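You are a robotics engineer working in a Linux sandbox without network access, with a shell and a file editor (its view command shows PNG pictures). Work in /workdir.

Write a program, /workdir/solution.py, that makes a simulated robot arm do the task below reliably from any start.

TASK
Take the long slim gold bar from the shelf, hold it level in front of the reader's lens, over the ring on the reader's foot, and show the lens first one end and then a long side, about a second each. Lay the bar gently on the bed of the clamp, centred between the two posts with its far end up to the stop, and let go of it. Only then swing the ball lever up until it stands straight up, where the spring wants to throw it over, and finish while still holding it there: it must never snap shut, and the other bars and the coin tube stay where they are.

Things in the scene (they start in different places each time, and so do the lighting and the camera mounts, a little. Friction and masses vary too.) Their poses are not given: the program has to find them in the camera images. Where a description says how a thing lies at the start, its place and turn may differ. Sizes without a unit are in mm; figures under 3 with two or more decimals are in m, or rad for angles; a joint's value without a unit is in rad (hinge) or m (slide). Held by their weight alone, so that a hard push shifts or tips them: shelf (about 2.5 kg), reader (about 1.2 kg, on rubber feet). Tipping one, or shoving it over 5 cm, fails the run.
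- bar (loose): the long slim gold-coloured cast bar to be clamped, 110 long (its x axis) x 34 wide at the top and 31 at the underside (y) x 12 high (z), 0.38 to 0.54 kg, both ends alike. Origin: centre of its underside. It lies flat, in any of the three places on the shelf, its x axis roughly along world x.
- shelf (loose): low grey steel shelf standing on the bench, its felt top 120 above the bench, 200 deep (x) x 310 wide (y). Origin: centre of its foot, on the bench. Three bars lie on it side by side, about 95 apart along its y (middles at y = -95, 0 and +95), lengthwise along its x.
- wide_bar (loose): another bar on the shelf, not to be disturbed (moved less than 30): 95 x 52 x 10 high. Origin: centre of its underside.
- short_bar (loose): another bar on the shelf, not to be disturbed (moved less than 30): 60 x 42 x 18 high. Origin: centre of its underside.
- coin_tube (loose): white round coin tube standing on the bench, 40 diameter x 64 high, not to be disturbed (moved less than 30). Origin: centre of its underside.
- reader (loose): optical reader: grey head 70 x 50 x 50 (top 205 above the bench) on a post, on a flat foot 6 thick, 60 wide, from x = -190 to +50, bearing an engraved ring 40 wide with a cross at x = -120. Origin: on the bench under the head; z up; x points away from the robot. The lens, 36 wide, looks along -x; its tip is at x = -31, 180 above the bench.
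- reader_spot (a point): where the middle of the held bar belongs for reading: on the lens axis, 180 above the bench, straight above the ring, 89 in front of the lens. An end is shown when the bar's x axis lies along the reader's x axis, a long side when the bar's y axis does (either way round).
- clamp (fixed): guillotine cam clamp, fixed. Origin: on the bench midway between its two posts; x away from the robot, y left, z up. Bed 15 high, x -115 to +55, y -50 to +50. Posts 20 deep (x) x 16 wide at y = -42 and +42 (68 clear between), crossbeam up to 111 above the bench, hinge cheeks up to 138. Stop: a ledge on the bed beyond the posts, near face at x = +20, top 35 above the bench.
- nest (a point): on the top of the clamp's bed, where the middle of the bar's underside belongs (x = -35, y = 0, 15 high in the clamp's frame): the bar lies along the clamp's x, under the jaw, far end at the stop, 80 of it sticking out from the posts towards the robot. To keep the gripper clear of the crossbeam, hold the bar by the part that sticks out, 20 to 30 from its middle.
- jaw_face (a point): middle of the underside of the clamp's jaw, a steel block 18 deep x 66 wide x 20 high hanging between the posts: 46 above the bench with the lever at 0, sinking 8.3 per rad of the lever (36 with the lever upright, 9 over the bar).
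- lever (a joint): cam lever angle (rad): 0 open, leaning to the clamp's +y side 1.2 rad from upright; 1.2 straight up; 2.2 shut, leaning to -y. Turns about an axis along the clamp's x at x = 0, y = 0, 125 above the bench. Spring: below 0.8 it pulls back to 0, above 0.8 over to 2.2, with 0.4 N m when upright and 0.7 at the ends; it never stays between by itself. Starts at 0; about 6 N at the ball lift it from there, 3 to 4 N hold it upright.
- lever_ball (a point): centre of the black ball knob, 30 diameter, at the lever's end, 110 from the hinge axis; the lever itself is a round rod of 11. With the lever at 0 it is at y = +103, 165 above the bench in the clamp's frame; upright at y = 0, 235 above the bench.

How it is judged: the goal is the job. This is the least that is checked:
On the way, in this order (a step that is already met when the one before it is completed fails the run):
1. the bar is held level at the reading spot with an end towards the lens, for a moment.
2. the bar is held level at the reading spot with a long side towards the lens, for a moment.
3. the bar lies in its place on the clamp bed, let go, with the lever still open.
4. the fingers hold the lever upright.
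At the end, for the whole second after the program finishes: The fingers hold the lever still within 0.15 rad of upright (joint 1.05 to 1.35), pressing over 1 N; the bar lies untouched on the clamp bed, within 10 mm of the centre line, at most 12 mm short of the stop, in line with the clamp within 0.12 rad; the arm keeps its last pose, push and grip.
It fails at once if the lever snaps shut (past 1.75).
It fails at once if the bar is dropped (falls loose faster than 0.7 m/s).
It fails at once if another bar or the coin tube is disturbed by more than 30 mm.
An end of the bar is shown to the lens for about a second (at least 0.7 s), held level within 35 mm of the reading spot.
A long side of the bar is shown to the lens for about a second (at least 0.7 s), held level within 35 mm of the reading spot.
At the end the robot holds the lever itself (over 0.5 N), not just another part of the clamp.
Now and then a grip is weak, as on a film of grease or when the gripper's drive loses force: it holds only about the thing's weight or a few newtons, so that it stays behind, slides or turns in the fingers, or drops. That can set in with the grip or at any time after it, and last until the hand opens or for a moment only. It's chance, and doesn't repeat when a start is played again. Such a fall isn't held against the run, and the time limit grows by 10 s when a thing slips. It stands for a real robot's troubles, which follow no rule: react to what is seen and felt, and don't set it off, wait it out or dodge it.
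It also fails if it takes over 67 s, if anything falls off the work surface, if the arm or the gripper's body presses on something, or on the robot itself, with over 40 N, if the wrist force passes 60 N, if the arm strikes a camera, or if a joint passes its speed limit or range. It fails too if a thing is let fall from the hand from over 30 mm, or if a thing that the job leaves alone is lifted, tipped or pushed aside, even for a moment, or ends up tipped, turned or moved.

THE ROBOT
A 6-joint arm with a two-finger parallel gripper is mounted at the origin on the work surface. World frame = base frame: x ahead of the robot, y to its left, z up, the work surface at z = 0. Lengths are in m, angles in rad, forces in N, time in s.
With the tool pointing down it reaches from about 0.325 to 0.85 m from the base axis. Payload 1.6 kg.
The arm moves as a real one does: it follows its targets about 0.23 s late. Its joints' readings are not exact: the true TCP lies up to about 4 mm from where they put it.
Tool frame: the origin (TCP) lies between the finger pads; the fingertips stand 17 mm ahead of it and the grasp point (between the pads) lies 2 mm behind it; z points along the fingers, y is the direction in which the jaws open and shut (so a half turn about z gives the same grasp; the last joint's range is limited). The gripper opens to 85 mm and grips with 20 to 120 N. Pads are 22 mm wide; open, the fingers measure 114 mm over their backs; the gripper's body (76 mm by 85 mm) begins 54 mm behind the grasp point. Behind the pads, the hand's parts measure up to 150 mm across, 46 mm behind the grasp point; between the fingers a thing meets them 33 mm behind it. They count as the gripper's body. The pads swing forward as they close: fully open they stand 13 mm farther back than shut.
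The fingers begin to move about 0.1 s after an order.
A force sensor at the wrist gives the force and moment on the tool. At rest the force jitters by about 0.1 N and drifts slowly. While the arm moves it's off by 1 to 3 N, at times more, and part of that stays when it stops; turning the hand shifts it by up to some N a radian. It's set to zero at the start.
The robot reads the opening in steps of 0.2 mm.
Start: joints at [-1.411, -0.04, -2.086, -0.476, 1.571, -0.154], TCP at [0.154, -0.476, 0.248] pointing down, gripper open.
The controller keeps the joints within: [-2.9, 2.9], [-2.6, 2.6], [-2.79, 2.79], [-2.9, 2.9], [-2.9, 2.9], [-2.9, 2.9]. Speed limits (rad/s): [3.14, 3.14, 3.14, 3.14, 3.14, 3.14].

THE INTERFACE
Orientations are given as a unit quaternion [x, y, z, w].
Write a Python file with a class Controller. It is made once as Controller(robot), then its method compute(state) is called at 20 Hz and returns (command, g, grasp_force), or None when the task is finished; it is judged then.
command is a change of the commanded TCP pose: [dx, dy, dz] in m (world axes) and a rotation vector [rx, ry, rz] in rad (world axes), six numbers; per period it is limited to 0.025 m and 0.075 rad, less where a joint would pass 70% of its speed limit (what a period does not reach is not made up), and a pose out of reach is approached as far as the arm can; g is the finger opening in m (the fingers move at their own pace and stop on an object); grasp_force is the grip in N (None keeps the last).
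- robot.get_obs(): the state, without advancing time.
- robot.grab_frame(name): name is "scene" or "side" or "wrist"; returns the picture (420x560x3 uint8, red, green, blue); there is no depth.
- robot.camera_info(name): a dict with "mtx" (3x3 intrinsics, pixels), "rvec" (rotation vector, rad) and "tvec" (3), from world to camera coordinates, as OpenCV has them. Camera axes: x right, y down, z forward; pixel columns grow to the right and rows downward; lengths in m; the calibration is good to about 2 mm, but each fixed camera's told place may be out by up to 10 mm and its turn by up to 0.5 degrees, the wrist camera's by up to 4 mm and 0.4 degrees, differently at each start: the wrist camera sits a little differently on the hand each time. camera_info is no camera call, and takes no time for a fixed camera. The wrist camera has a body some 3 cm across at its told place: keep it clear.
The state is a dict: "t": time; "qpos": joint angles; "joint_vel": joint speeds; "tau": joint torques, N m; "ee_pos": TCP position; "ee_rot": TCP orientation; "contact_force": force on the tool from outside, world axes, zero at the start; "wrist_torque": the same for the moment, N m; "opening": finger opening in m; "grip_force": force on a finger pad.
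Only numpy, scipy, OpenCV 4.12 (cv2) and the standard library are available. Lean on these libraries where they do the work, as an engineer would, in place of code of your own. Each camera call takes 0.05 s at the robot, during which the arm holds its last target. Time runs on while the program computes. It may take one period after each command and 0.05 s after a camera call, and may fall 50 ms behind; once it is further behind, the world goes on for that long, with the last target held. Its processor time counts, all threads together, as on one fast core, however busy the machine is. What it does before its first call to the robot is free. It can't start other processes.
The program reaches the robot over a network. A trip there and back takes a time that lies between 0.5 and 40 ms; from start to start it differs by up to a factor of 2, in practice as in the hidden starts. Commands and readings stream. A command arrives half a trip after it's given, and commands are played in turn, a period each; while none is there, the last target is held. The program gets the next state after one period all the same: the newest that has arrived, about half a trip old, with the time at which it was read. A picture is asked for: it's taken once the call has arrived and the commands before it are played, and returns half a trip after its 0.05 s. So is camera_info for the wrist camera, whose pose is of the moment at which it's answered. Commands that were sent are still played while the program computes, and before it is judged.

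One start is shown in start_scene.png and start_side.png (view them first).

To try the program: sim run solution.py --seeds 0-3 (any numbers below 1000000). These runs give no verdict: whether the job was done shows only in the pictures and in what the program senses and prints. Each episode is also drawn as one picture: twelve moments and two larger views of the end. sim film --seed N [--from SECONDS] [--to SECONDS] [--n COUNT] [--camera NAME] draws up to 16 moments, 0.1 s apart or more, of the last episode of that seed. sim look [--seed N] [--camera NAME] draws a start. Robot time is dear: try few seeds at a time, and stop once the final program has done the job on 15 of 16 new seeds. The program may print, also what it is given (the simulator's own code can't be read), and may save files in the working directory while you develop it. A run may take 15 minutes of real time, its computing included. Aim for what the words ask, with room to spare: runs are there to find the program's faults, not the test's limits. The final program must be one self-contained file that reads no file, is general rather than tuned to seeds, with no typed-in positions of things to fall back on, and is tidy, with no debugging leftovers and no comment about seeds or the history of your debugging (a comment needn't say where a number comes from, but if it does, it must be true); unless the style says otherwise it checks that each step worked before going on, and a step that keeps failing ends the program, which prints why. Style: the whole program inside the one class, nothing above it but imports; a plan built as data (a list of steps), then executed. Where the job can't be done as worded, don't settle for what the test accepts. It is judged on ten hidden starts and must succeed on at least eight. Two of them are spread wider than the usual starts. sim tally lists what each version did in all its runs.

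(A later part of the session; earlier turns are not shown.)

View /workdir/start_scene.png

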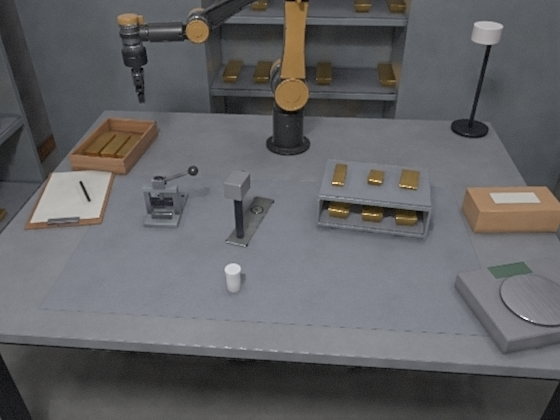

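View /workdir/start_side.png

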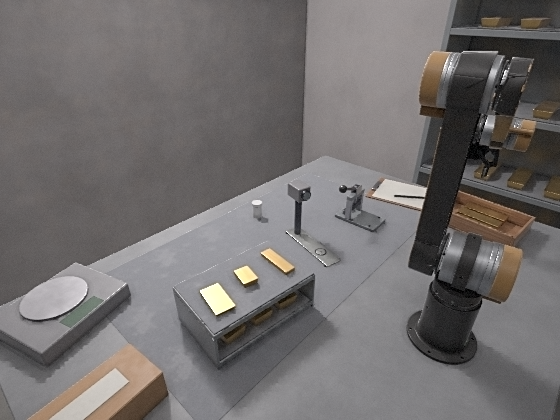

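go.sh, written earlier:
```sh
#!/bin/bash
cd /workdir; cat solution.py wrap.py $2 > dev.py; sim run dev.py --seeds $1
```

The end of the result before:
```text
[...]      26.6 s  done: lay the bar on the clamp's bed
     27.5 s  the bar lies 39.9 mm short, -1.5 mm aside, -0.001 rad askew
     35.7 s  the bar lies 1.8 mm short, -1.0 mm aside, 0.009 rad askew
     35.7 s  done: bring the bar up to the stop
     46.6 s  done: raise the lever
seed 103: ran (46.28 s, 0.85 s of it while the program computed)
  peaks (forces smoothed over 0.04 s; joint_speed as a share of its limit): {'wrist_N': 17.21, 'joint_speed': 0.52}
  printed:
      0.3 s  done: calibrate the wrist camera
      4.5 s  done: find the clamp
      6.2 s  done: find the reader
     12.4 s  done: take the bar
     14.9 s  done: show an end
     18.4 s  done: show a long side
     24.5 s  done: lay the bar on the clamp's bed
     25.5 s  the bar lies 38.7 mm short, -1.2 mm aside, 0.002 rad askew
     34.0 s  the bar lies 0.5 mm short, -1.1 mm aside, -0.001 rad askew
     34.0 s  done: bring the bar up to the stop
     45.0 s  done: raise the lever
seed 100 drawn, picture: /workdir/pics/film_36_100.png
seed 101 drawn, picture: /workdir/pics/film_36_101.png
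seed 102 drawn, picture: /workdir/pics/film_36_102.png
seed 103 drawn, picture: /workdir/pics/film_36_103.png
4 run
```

```bash
cd /workdir; sim run solution.py --seeds 104-109 | grep -v "done: \(cal\|find\|show\|lay\|bring\|take\)"; cat > ends.py <<'E'
import sys,glob,cv2,numpy as np,os
I=[]
for s in sys.argv[1:]:
    f=max(glob.glob(f'pics/film_*_{s}.png'),key=os.path.getmtime); im=cv2.imread(f)[675:]; im=cv2.resize(im,None,fx=.8,fy=.8); cv2.putText(im,s,(10,50),0,1,(0,0,255),2); I.append(im)
cv2.imwrite('m.png',np.vstack([np.hstack(I[i:i+2]) for i in range(0,len(I),2)]))
E
python3 ends.py 100 101 102 103 104 105 106 107 108 109
```

View /workdir/m.png

```text
seed 104: ran (46.08 s, 0.92 s of it while the program computed)
  peaks (forces smoothed over 0.04 s; joint_speed as a share of its limit): {'wrist_N': 19.57, 'joint_speed': 0.54}
  printed:
     25.9 s  the bar lies 40.0 mm short, -1.4 mm aside, -0.004 rad askew
     33.9 s  the bar lies 2.8 mm short, -1.0 mm aside, 0.007 rad askew
     44.8 s  done: raise the lever
seed 105: ran (47.57 s, 0.82 s of it while the program computed)
  peaks (forces smoothed over 0.04 s; joint_speed as a share of its limit): {'wrist_N': 18.48, 'joint_speed': 0.48}
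  printed:
     27.2 s  the bar lies 39.0 mm short, -0.5 mm aside, 0.003 rad askew
     35.4 s  the bar lies 1.6 mm short, -0.2 mm aside, 0.006 rad askew
     46.3 s  done: raise the lever
seed 106: ran (49.12 s, 0.87 s of it while the program computed)
  peaks (forces smoothed over 0.04 s; joint_speed as a share of its limit): {'wrist_N': 14.36, 'joint_speed': 0.46}
  printed:
     28.8 s  the bar lies 38.7 mm short, -0.9 mm aside, 0.003 rad askew
     37.0 s  the bar lies 0.5 mm short, -0.6 mm aside, 0.002 rad askew
     47.8 s  done: raise the lever
seed 107: ran (45.43 s, 0.76 s of it while the program computed)
  peaks (forces smoothed over 0.04 s; joint_speed as a share of its limit): {'wrist_N': 22.29, 'joint_speed': 0.48}
  printed:
     13.9 s  the bar sits about 3 mm lower on the pads but is still held
     14.7 s  the bar sits about 3 mm lower on the pads but is still held
     17.3 s  the bar sits about 3 mm lower on the pads but is still held
     18.1 s  the bar sits about 3 mm lower on the pads but is still held
     21.5 s  the bar sits about 4 mm lower on the pads but is still held
     25.0 s  the bar lies 40.1 mm short, -0.8 mm aside, 0.003 rad askew
     33.2 s  the bar lies 2.3 mm short, -0.6 mm aside, 0.005 rad askew
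     44.1 s  done: raise the lever
seed 108: ran (45.7 s, 0.84 s of it while the program computed)
  peaks (forces smoothed over 0.04 s; joint_speed as a share of its limit): {'wrist_N': 19.68, 'joint_speed': 0.48}
  printed:
     25.1 s  the bar lies 39.7 mm short, -1.3 mm aside, 0.001 rad askew
     33.4 s  the bar lies 1.5 mm short, -1.2 mm aside, -0.000 rad askew
     44.4 s  done: raise the lever
seed 109: ran (53.53 s, 0.92 s of it while the program computed)
  peaks (forces smoothed over 0.04 s; joint_speed as a share of its limit): {'wrist_N': 20.77, 'joint_speed': 0.46}
  printed:
     12.0 s  could not take the bar: the bar has left the fingers
     33.1 s  the bar lies 40.5 mm short, -1.5 mm aside, -0.001 rad askew
     41.2 s  the bar lies 2.6 mm short, -1.6 mm aside, 0.003 rad askew
     52.2 s  done: raise the lever
seed 104 drawn, picture: /workdir/pics/film_42_104.png
seed 105 drawn, picture: /workdir/pics/film_42_105.png
seed 106 drawn, picture: /workdir/pics/film_42_106.png
seed 107 drawn, picture: /workdir/pics/film_42_107.png
seed 108 drawn, picture: /workdir/pics/film_42_108.png
seed 109 drawn, picture: /workdir/pics/film_42_109.png
6 run
```

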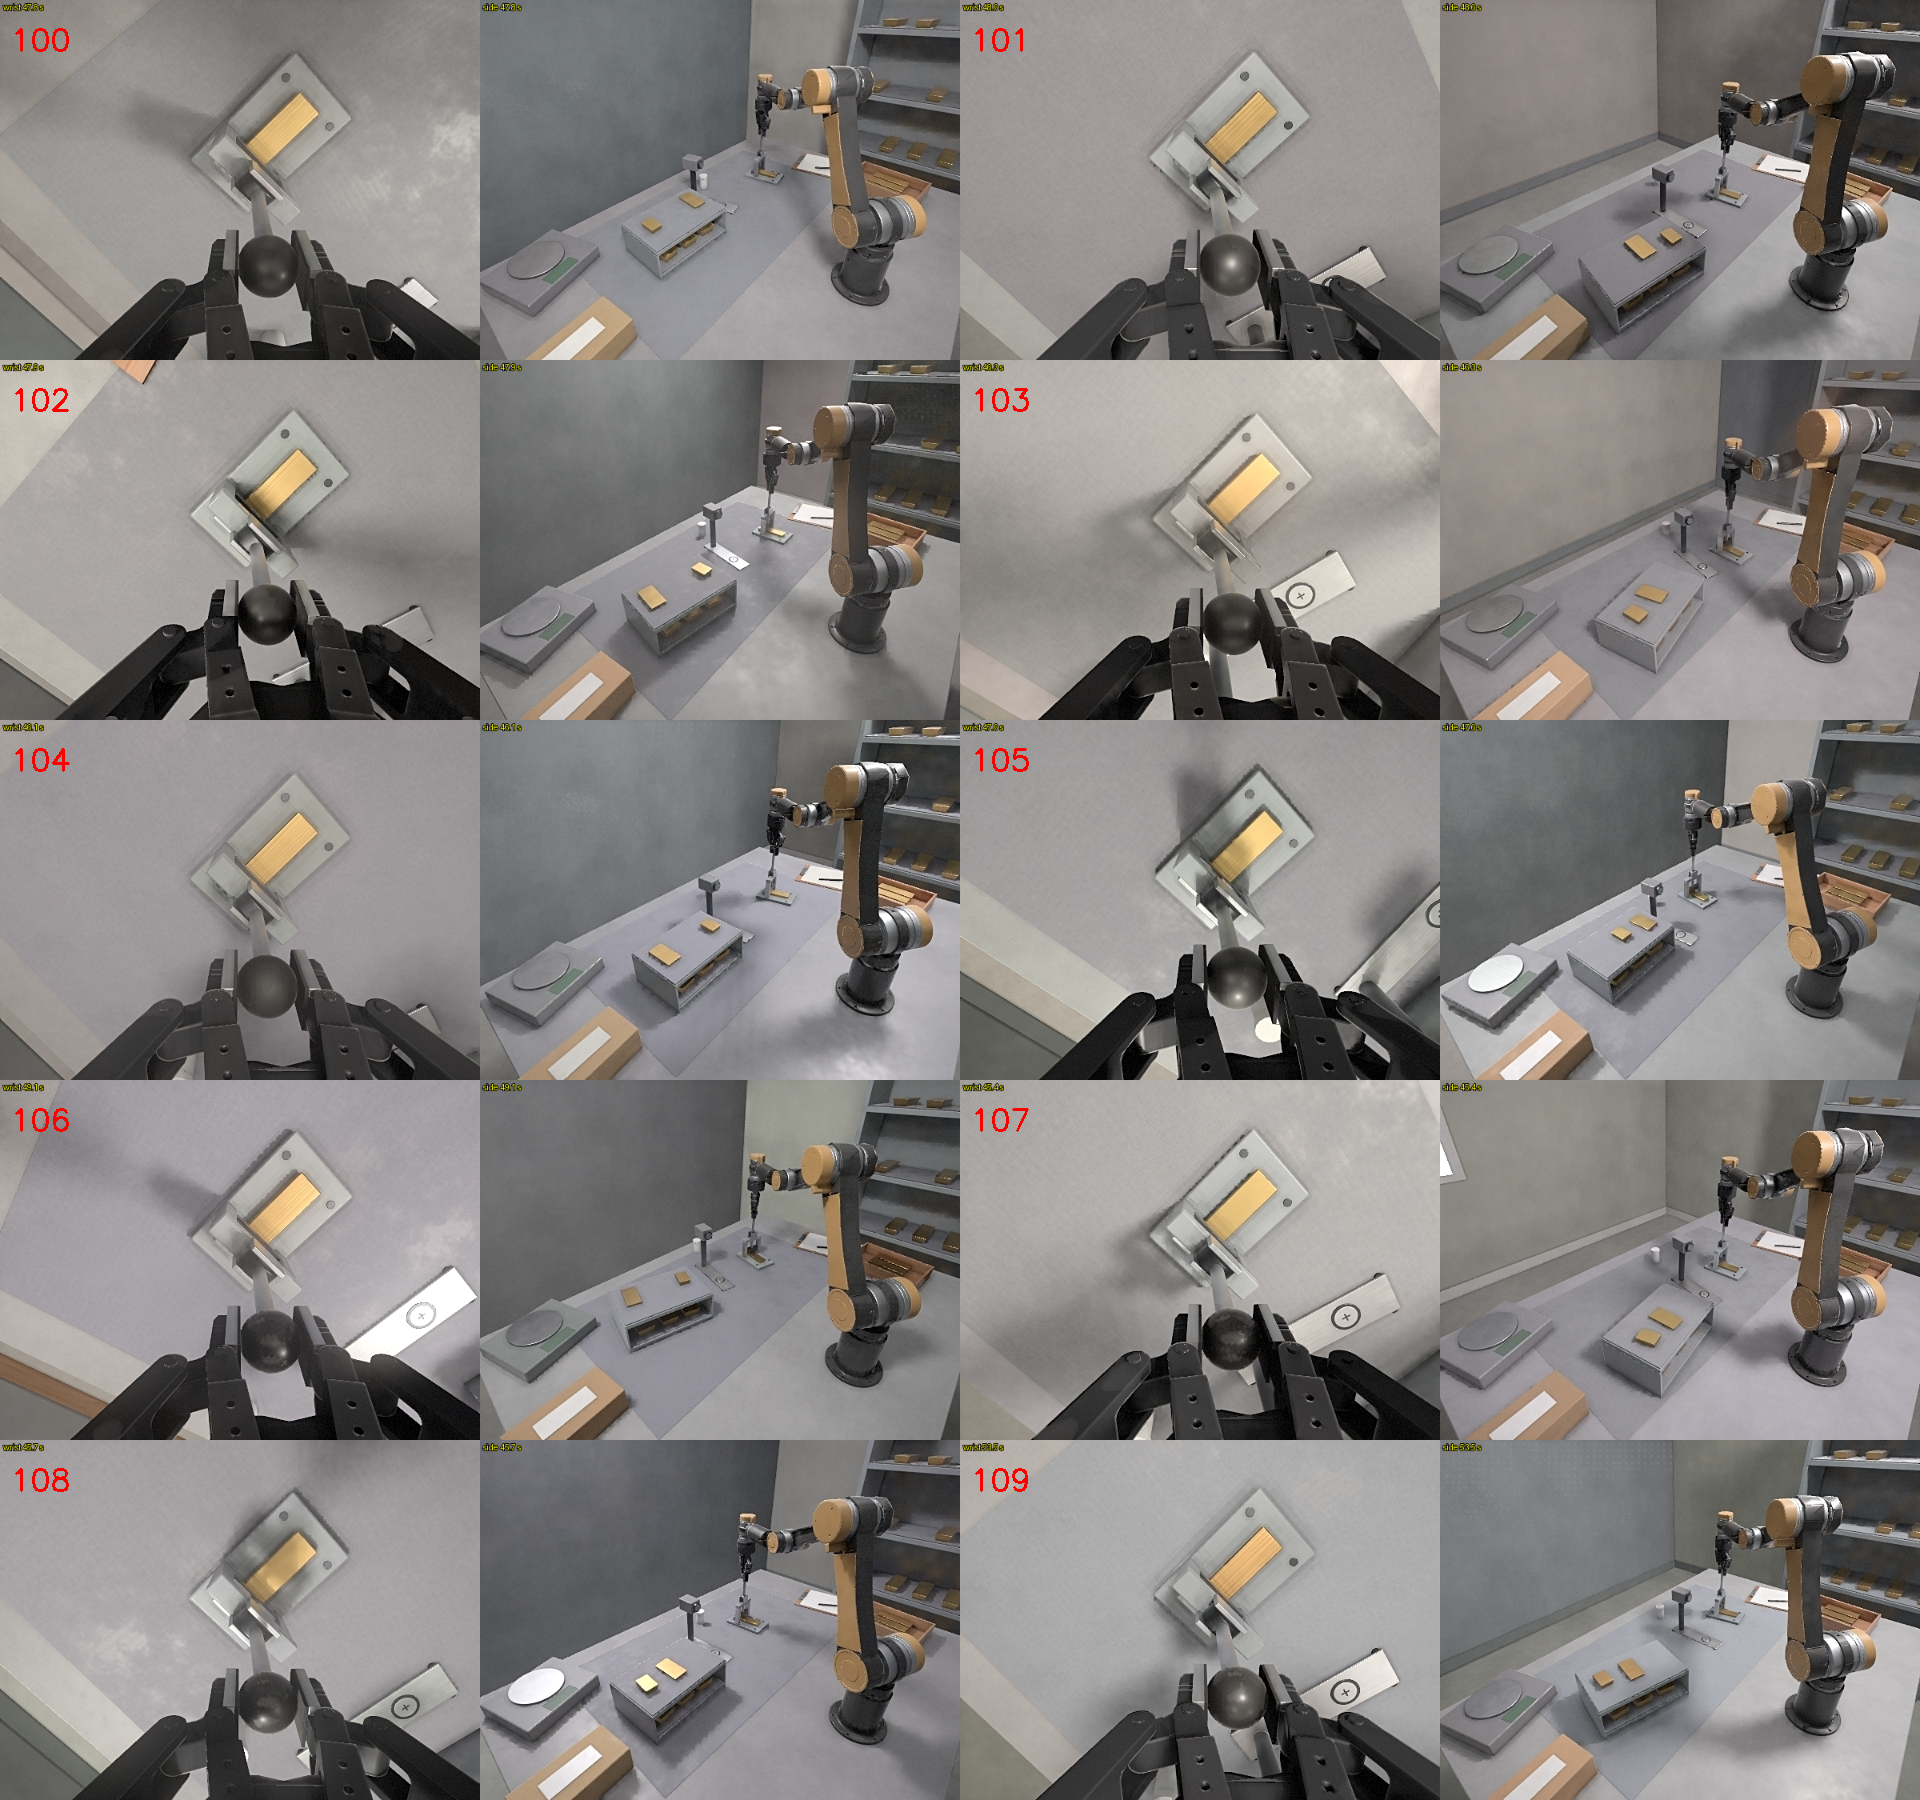

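```bash
cd /workdir; sim run solution.py --seeds 110-115 | grep -v "done: \(cal\|find\|lay\|bring\|take\)"; python3 ends.py 110 111 112 113 114 115; sim film --seed 107 --from 13.2 --to 18.4 --n 12 --camera wrist; sim tally | tail -8
```

View /workdir/m.png

```text
seed 110: ran (48.45 s, 0.91 s of it while the program computed)
  peaks (forces smoothed over 0.04 s; joint_speed as a share of its limit): {'wrist_N': 14.88, 'joint_speed': 0.45}
  printed:
     17.9 s  done: show an end
     21.3 s  done: show a long side
     28.0 s  the bar lies 39.3 mm short, -1.4 mm aside, -0.005 rad askew
     36.3 s  the bar lies 1.9 mm short, -0.7 mm aside, 0.007 rad askew
     47.1 s  done: raise the lever
seed 111: ran (48.46 s, 0.72 s of it while the program computed)
  peaks (forces smoothed over 0.04 s; joint_speed as a share of its limit): {'wrist_N': 16.68, 'joint_speed': 0.45}
  printed:
     17.7 s  done: show an end
     21.2 s  done: show a long side
     28.2 s  the bar lies 39.7 mm short, -0.7 mm aside, 0.007 rad askew
     36.2 s  the bar lies 2.6 mm short, -0.9 mm aside, -0.007 rad askew
     47.2 s  done: raise the lever
seed 112: ran (45.3 s, 0.78 s of it while the program computed)
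  peaks (forces smoothed over 0.04 s; joint_speed as a share of its limit): {'wrist_N': 20.36, 'joint_speed': 0.43}
  printed:
     14.7 s  done: show an end
     18.2 s  done: show a long side
     25.0 s  the bar lies 39.4 mm short, -0.6 mm aside, 0.003 rad askew
     33.1 s  the bar lies 0.8 mm short, -0.3 mm aside, -0.000 rad askew
     44.0 s  done: raise the lever
seed 113: ran (47.08 s, 0.8 s of it while the program computed)
  peaks (forces smoothed over 0.04 s; joint_speed as a share of its limit): {'wrist_N': 16.91, 'joint_speed': 0.47}
  printed:
     16.7 s  done: show an end
     20.1 s  done: show a long side
     26.6 s  the bar lies 38.8 mm short, -1.2 mm aside, -0.003 rad askew
     34.9 s  the bar lies 1.3 mm short, -1.1 mm aside, 0.001 rad askew
     45.8 s  done: raise the lever
seed 114: ran (47.58 s, 0.77 s of it while the program computed)
  peaks (forces smoothed over 0.04 s; joint_speed as a share of its limit): {'wrist_N': 16.86, 'joint_speed': 0.44}
  printed:
     17.0 s  done: show an end
     20.5 s  done: show a long side
     27.1 s  the bar lies 38.9 mm short, -0.7 mm aside, 0.005 rad askew
     35.3 s  the bar lies 1.7 mm short, -0.5 mm aside, 0.001 rad askew
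     46.3 s  done: raise the lever
seed 115: ran (47.88 s, 0.69 s of it while the program computed)
  peaks (forces smoothed over 0.04 s; joint_speed as a share of its limit): {'wrist_N': 15.78, 'joint_speed': 0.47}
  printed:
     16.8 s  done: show an end
     20.3 s  done: show a long side
     27.6 s  the bar lies 40.0 mm short, -1.0 mm aside, 0.003 rad askew
     35.7 s  the bar lies 2.3 mm short, -1.1 mm aside, -0.001 rad askew
     46.6 s  done: raise the lever
seed 110 drawn, picture: /workdir/pics/film_48_110.png
seed 111 drawn, picture: /workdir/pics/film_48_111.png
seed 112 drawn, picture: /workdir/pics/film_48_112.png
seed 113 drawn, picture: /workdir/pics/film_48_113.png
seed 114 drawn, picture: /workdir/pics/film_48_114.png
seed 115 drawn, picture: /workdir/pics/film_48_115.png
6 run
picture: /workdir/pics/part_6_107.png
version 11, dev.py: 1 runs, on seeds 9; peak wrist force 19 N, highest fall 0 mm, largest shift of a thing to be left alone 0 mm
version 12, dev.py: 1 runs, on seeds 10; peak wrist force 19 N, highest fall 0 mm, largest shift of a thing to be left alone 0 mm
version 13, dev.py: 1 runs, on seeds 10; peak wrist force 32 N, highest fall 115 mm, largest shift of a thing to be left alone 0 mm
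version 14, dev.py: 1 runs, on seeds 11; peak wrist force 7 N, highest fall 38 mm, largest shift of a thing to be left alone 0 mm
version 15, dev.py: 1 runs, on seeds 0; peak wrist force 8 N, highest fall 141 mm, largest shift of a thing to be left alone 0 mm
version 16, dev.py: 1 runs, on seeds 0; peak wrist force 22 N, highest fall 142 mm, largest shift of a thing to be left alone 0 mm
version 17, dev.py: 2 runs, on seeds 10-11; peak wrist force 18 N, highest fall 0 mm, largest shift of a thing to be left alone 0 mm
version 18, solution.py as it stands: 16 runs, on seeds 100-115; peak wrist force 24 N, highest fall 0 mm, largest shift of a thing to be left alone 0 mm
```

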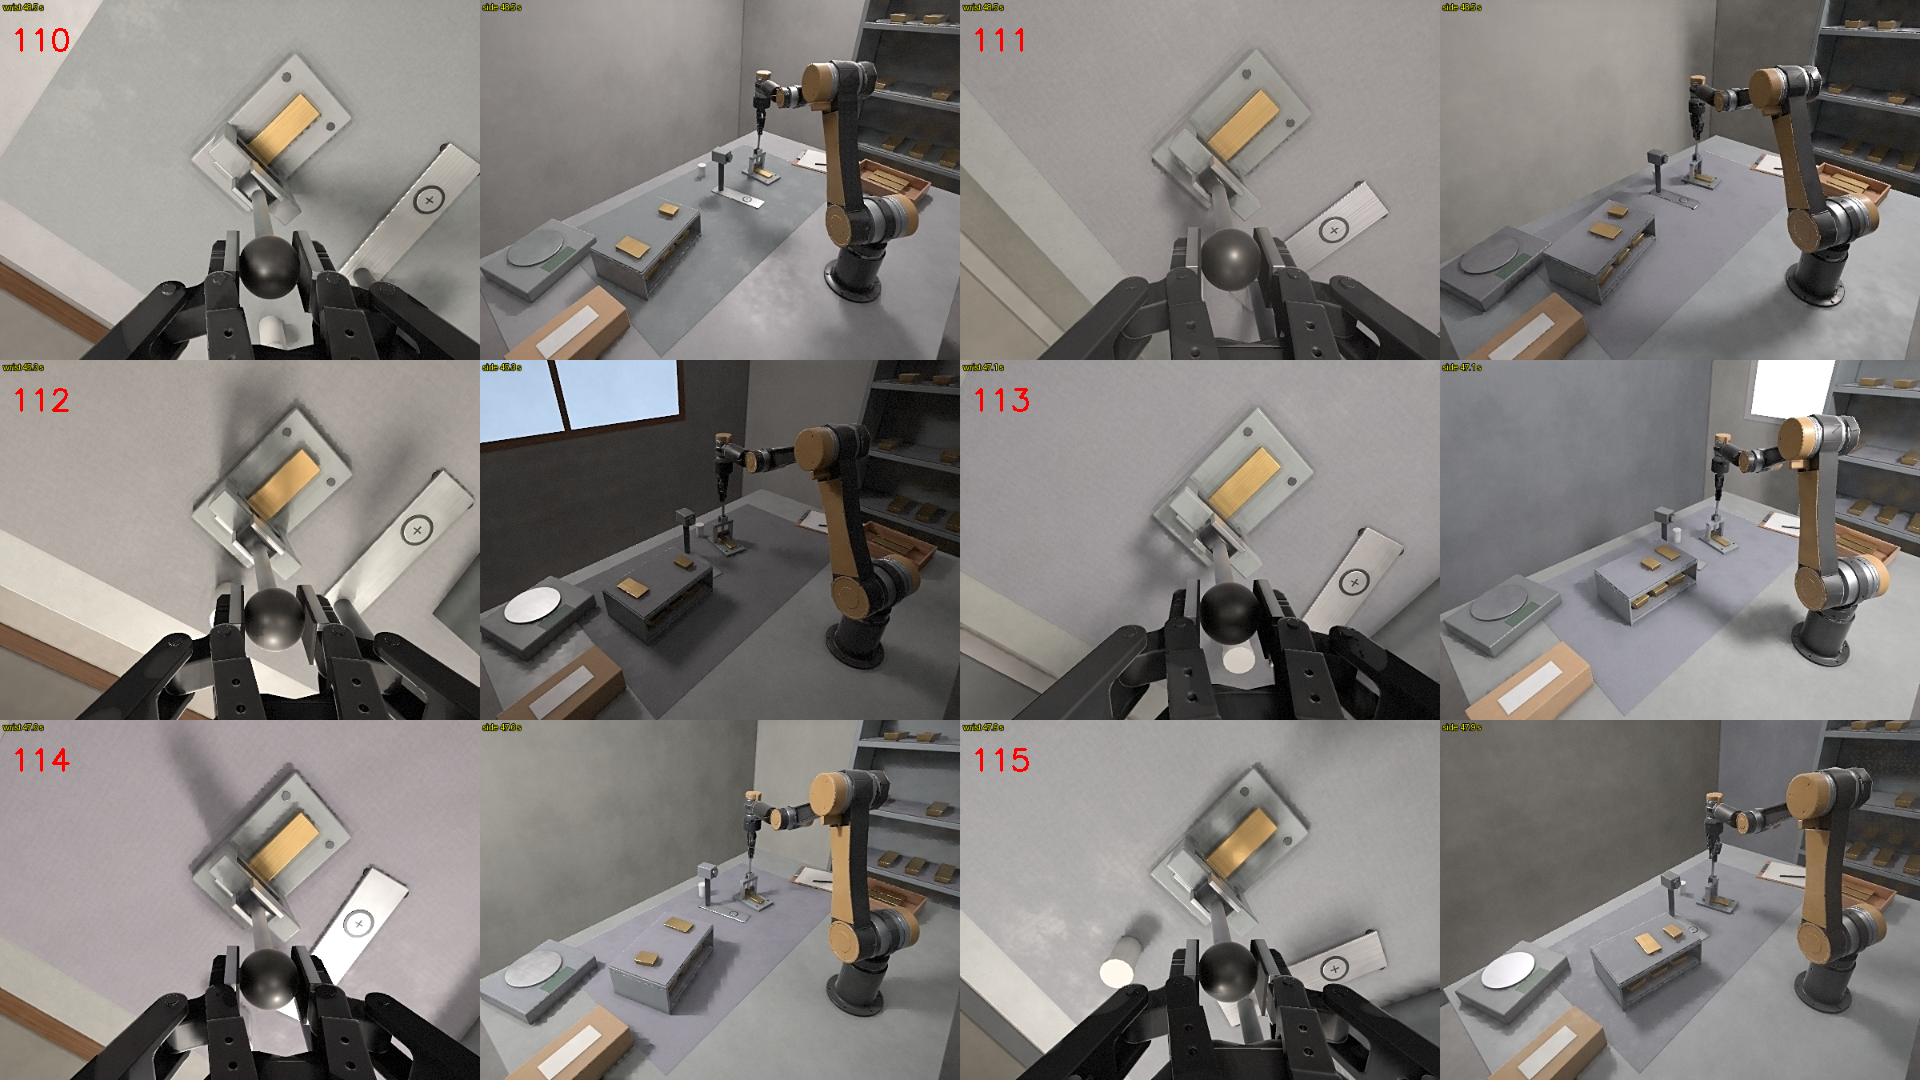

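View /workdir/pics/part_6_107.png

```bash
cd /workdir; sim tally; grep -n -i "dbg\|seed\|open(" solution.py; mkdir -p dev && mv a?.py t?.py i?.py inj.py lg.py ends.py wrap.py dev.py probe.py go.sh m.png m2.png d dev/; rm -rf __pycache__; ls
```

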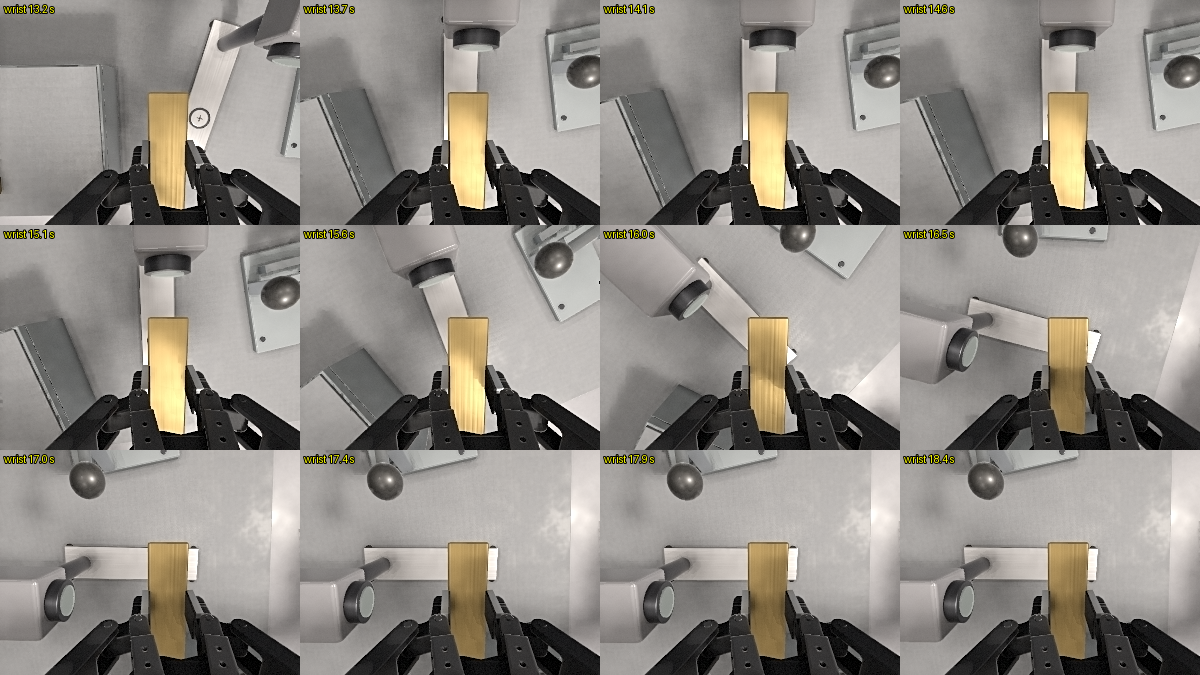

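```text
versions 1-6: 17 runs
version 7, dev.py: 4 runs, on seeds 3-6; peak wrist force 20 N, highest fall 0 mm, largest shift of a thing to be left alone 0 mm
version 8, dev.py: 1 runs, on seeds 5; peak wrist force 16 N, highest fall 0 mm, largest shift of a thing to be left alone 0 mm
version 9, dev.py: 1 runs, on seeds 7; peak wrist force 16 N, highest fall 134 mm, largest shift of a thing to be left alone 0 mm
version 10, dev.py: 1 runs, on seeds 8; peak wrist force 20 N, highest fall 15 mm, largest shift of a thing to be left alone 0 mm
version 11, dev.py: 1 runs, on seeds 9; peak wrist force 19 N, highest fall 0 mm, largest shift of a thing to be left alone 0 mm
version 12, dev.py: 1 runs, on seeds 10; peak wrist force 19 N, highest fall 0 mm, largest shift of a thing to be left alone 0 mm
version 13, dev.py: 1 runs, on seeds 10; peak wrist force 32 N, highest fall 115 mm, largest shift of a thing to be left alone 0 mm
version 14, dev.py: 1 runs, on seeds 11; peak wrist force 7 N, highest fall 38 mm, largest shift of a thing to be left alone 0 mm
version 15, dev.py: 1 runs, on seeds 0; peak wrist force 8 N, highest fall 141 mm, largest shift of a thing to be left alone 0 mm
version 16, dev.py: 1 runs, on seeds 0; peak wrist force 22 N, highest fall 142 mm, largest shift of a thing to be left alone 0 mm
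version 17, dev.py: 2 runs, on seeds 10-11; peak wrist force 18 N, highest fall 0 mm, largest shift of a thing to be left alone 0 mm
version 18, solution.py as it stands: 16 runs, on seeds 100-115; peak wrist force 24 N, highest fall 0 mm, largest shift of a thing to be left alone 0 mm
dev
pics
solution.py
start_scene.png
start_side.png
```

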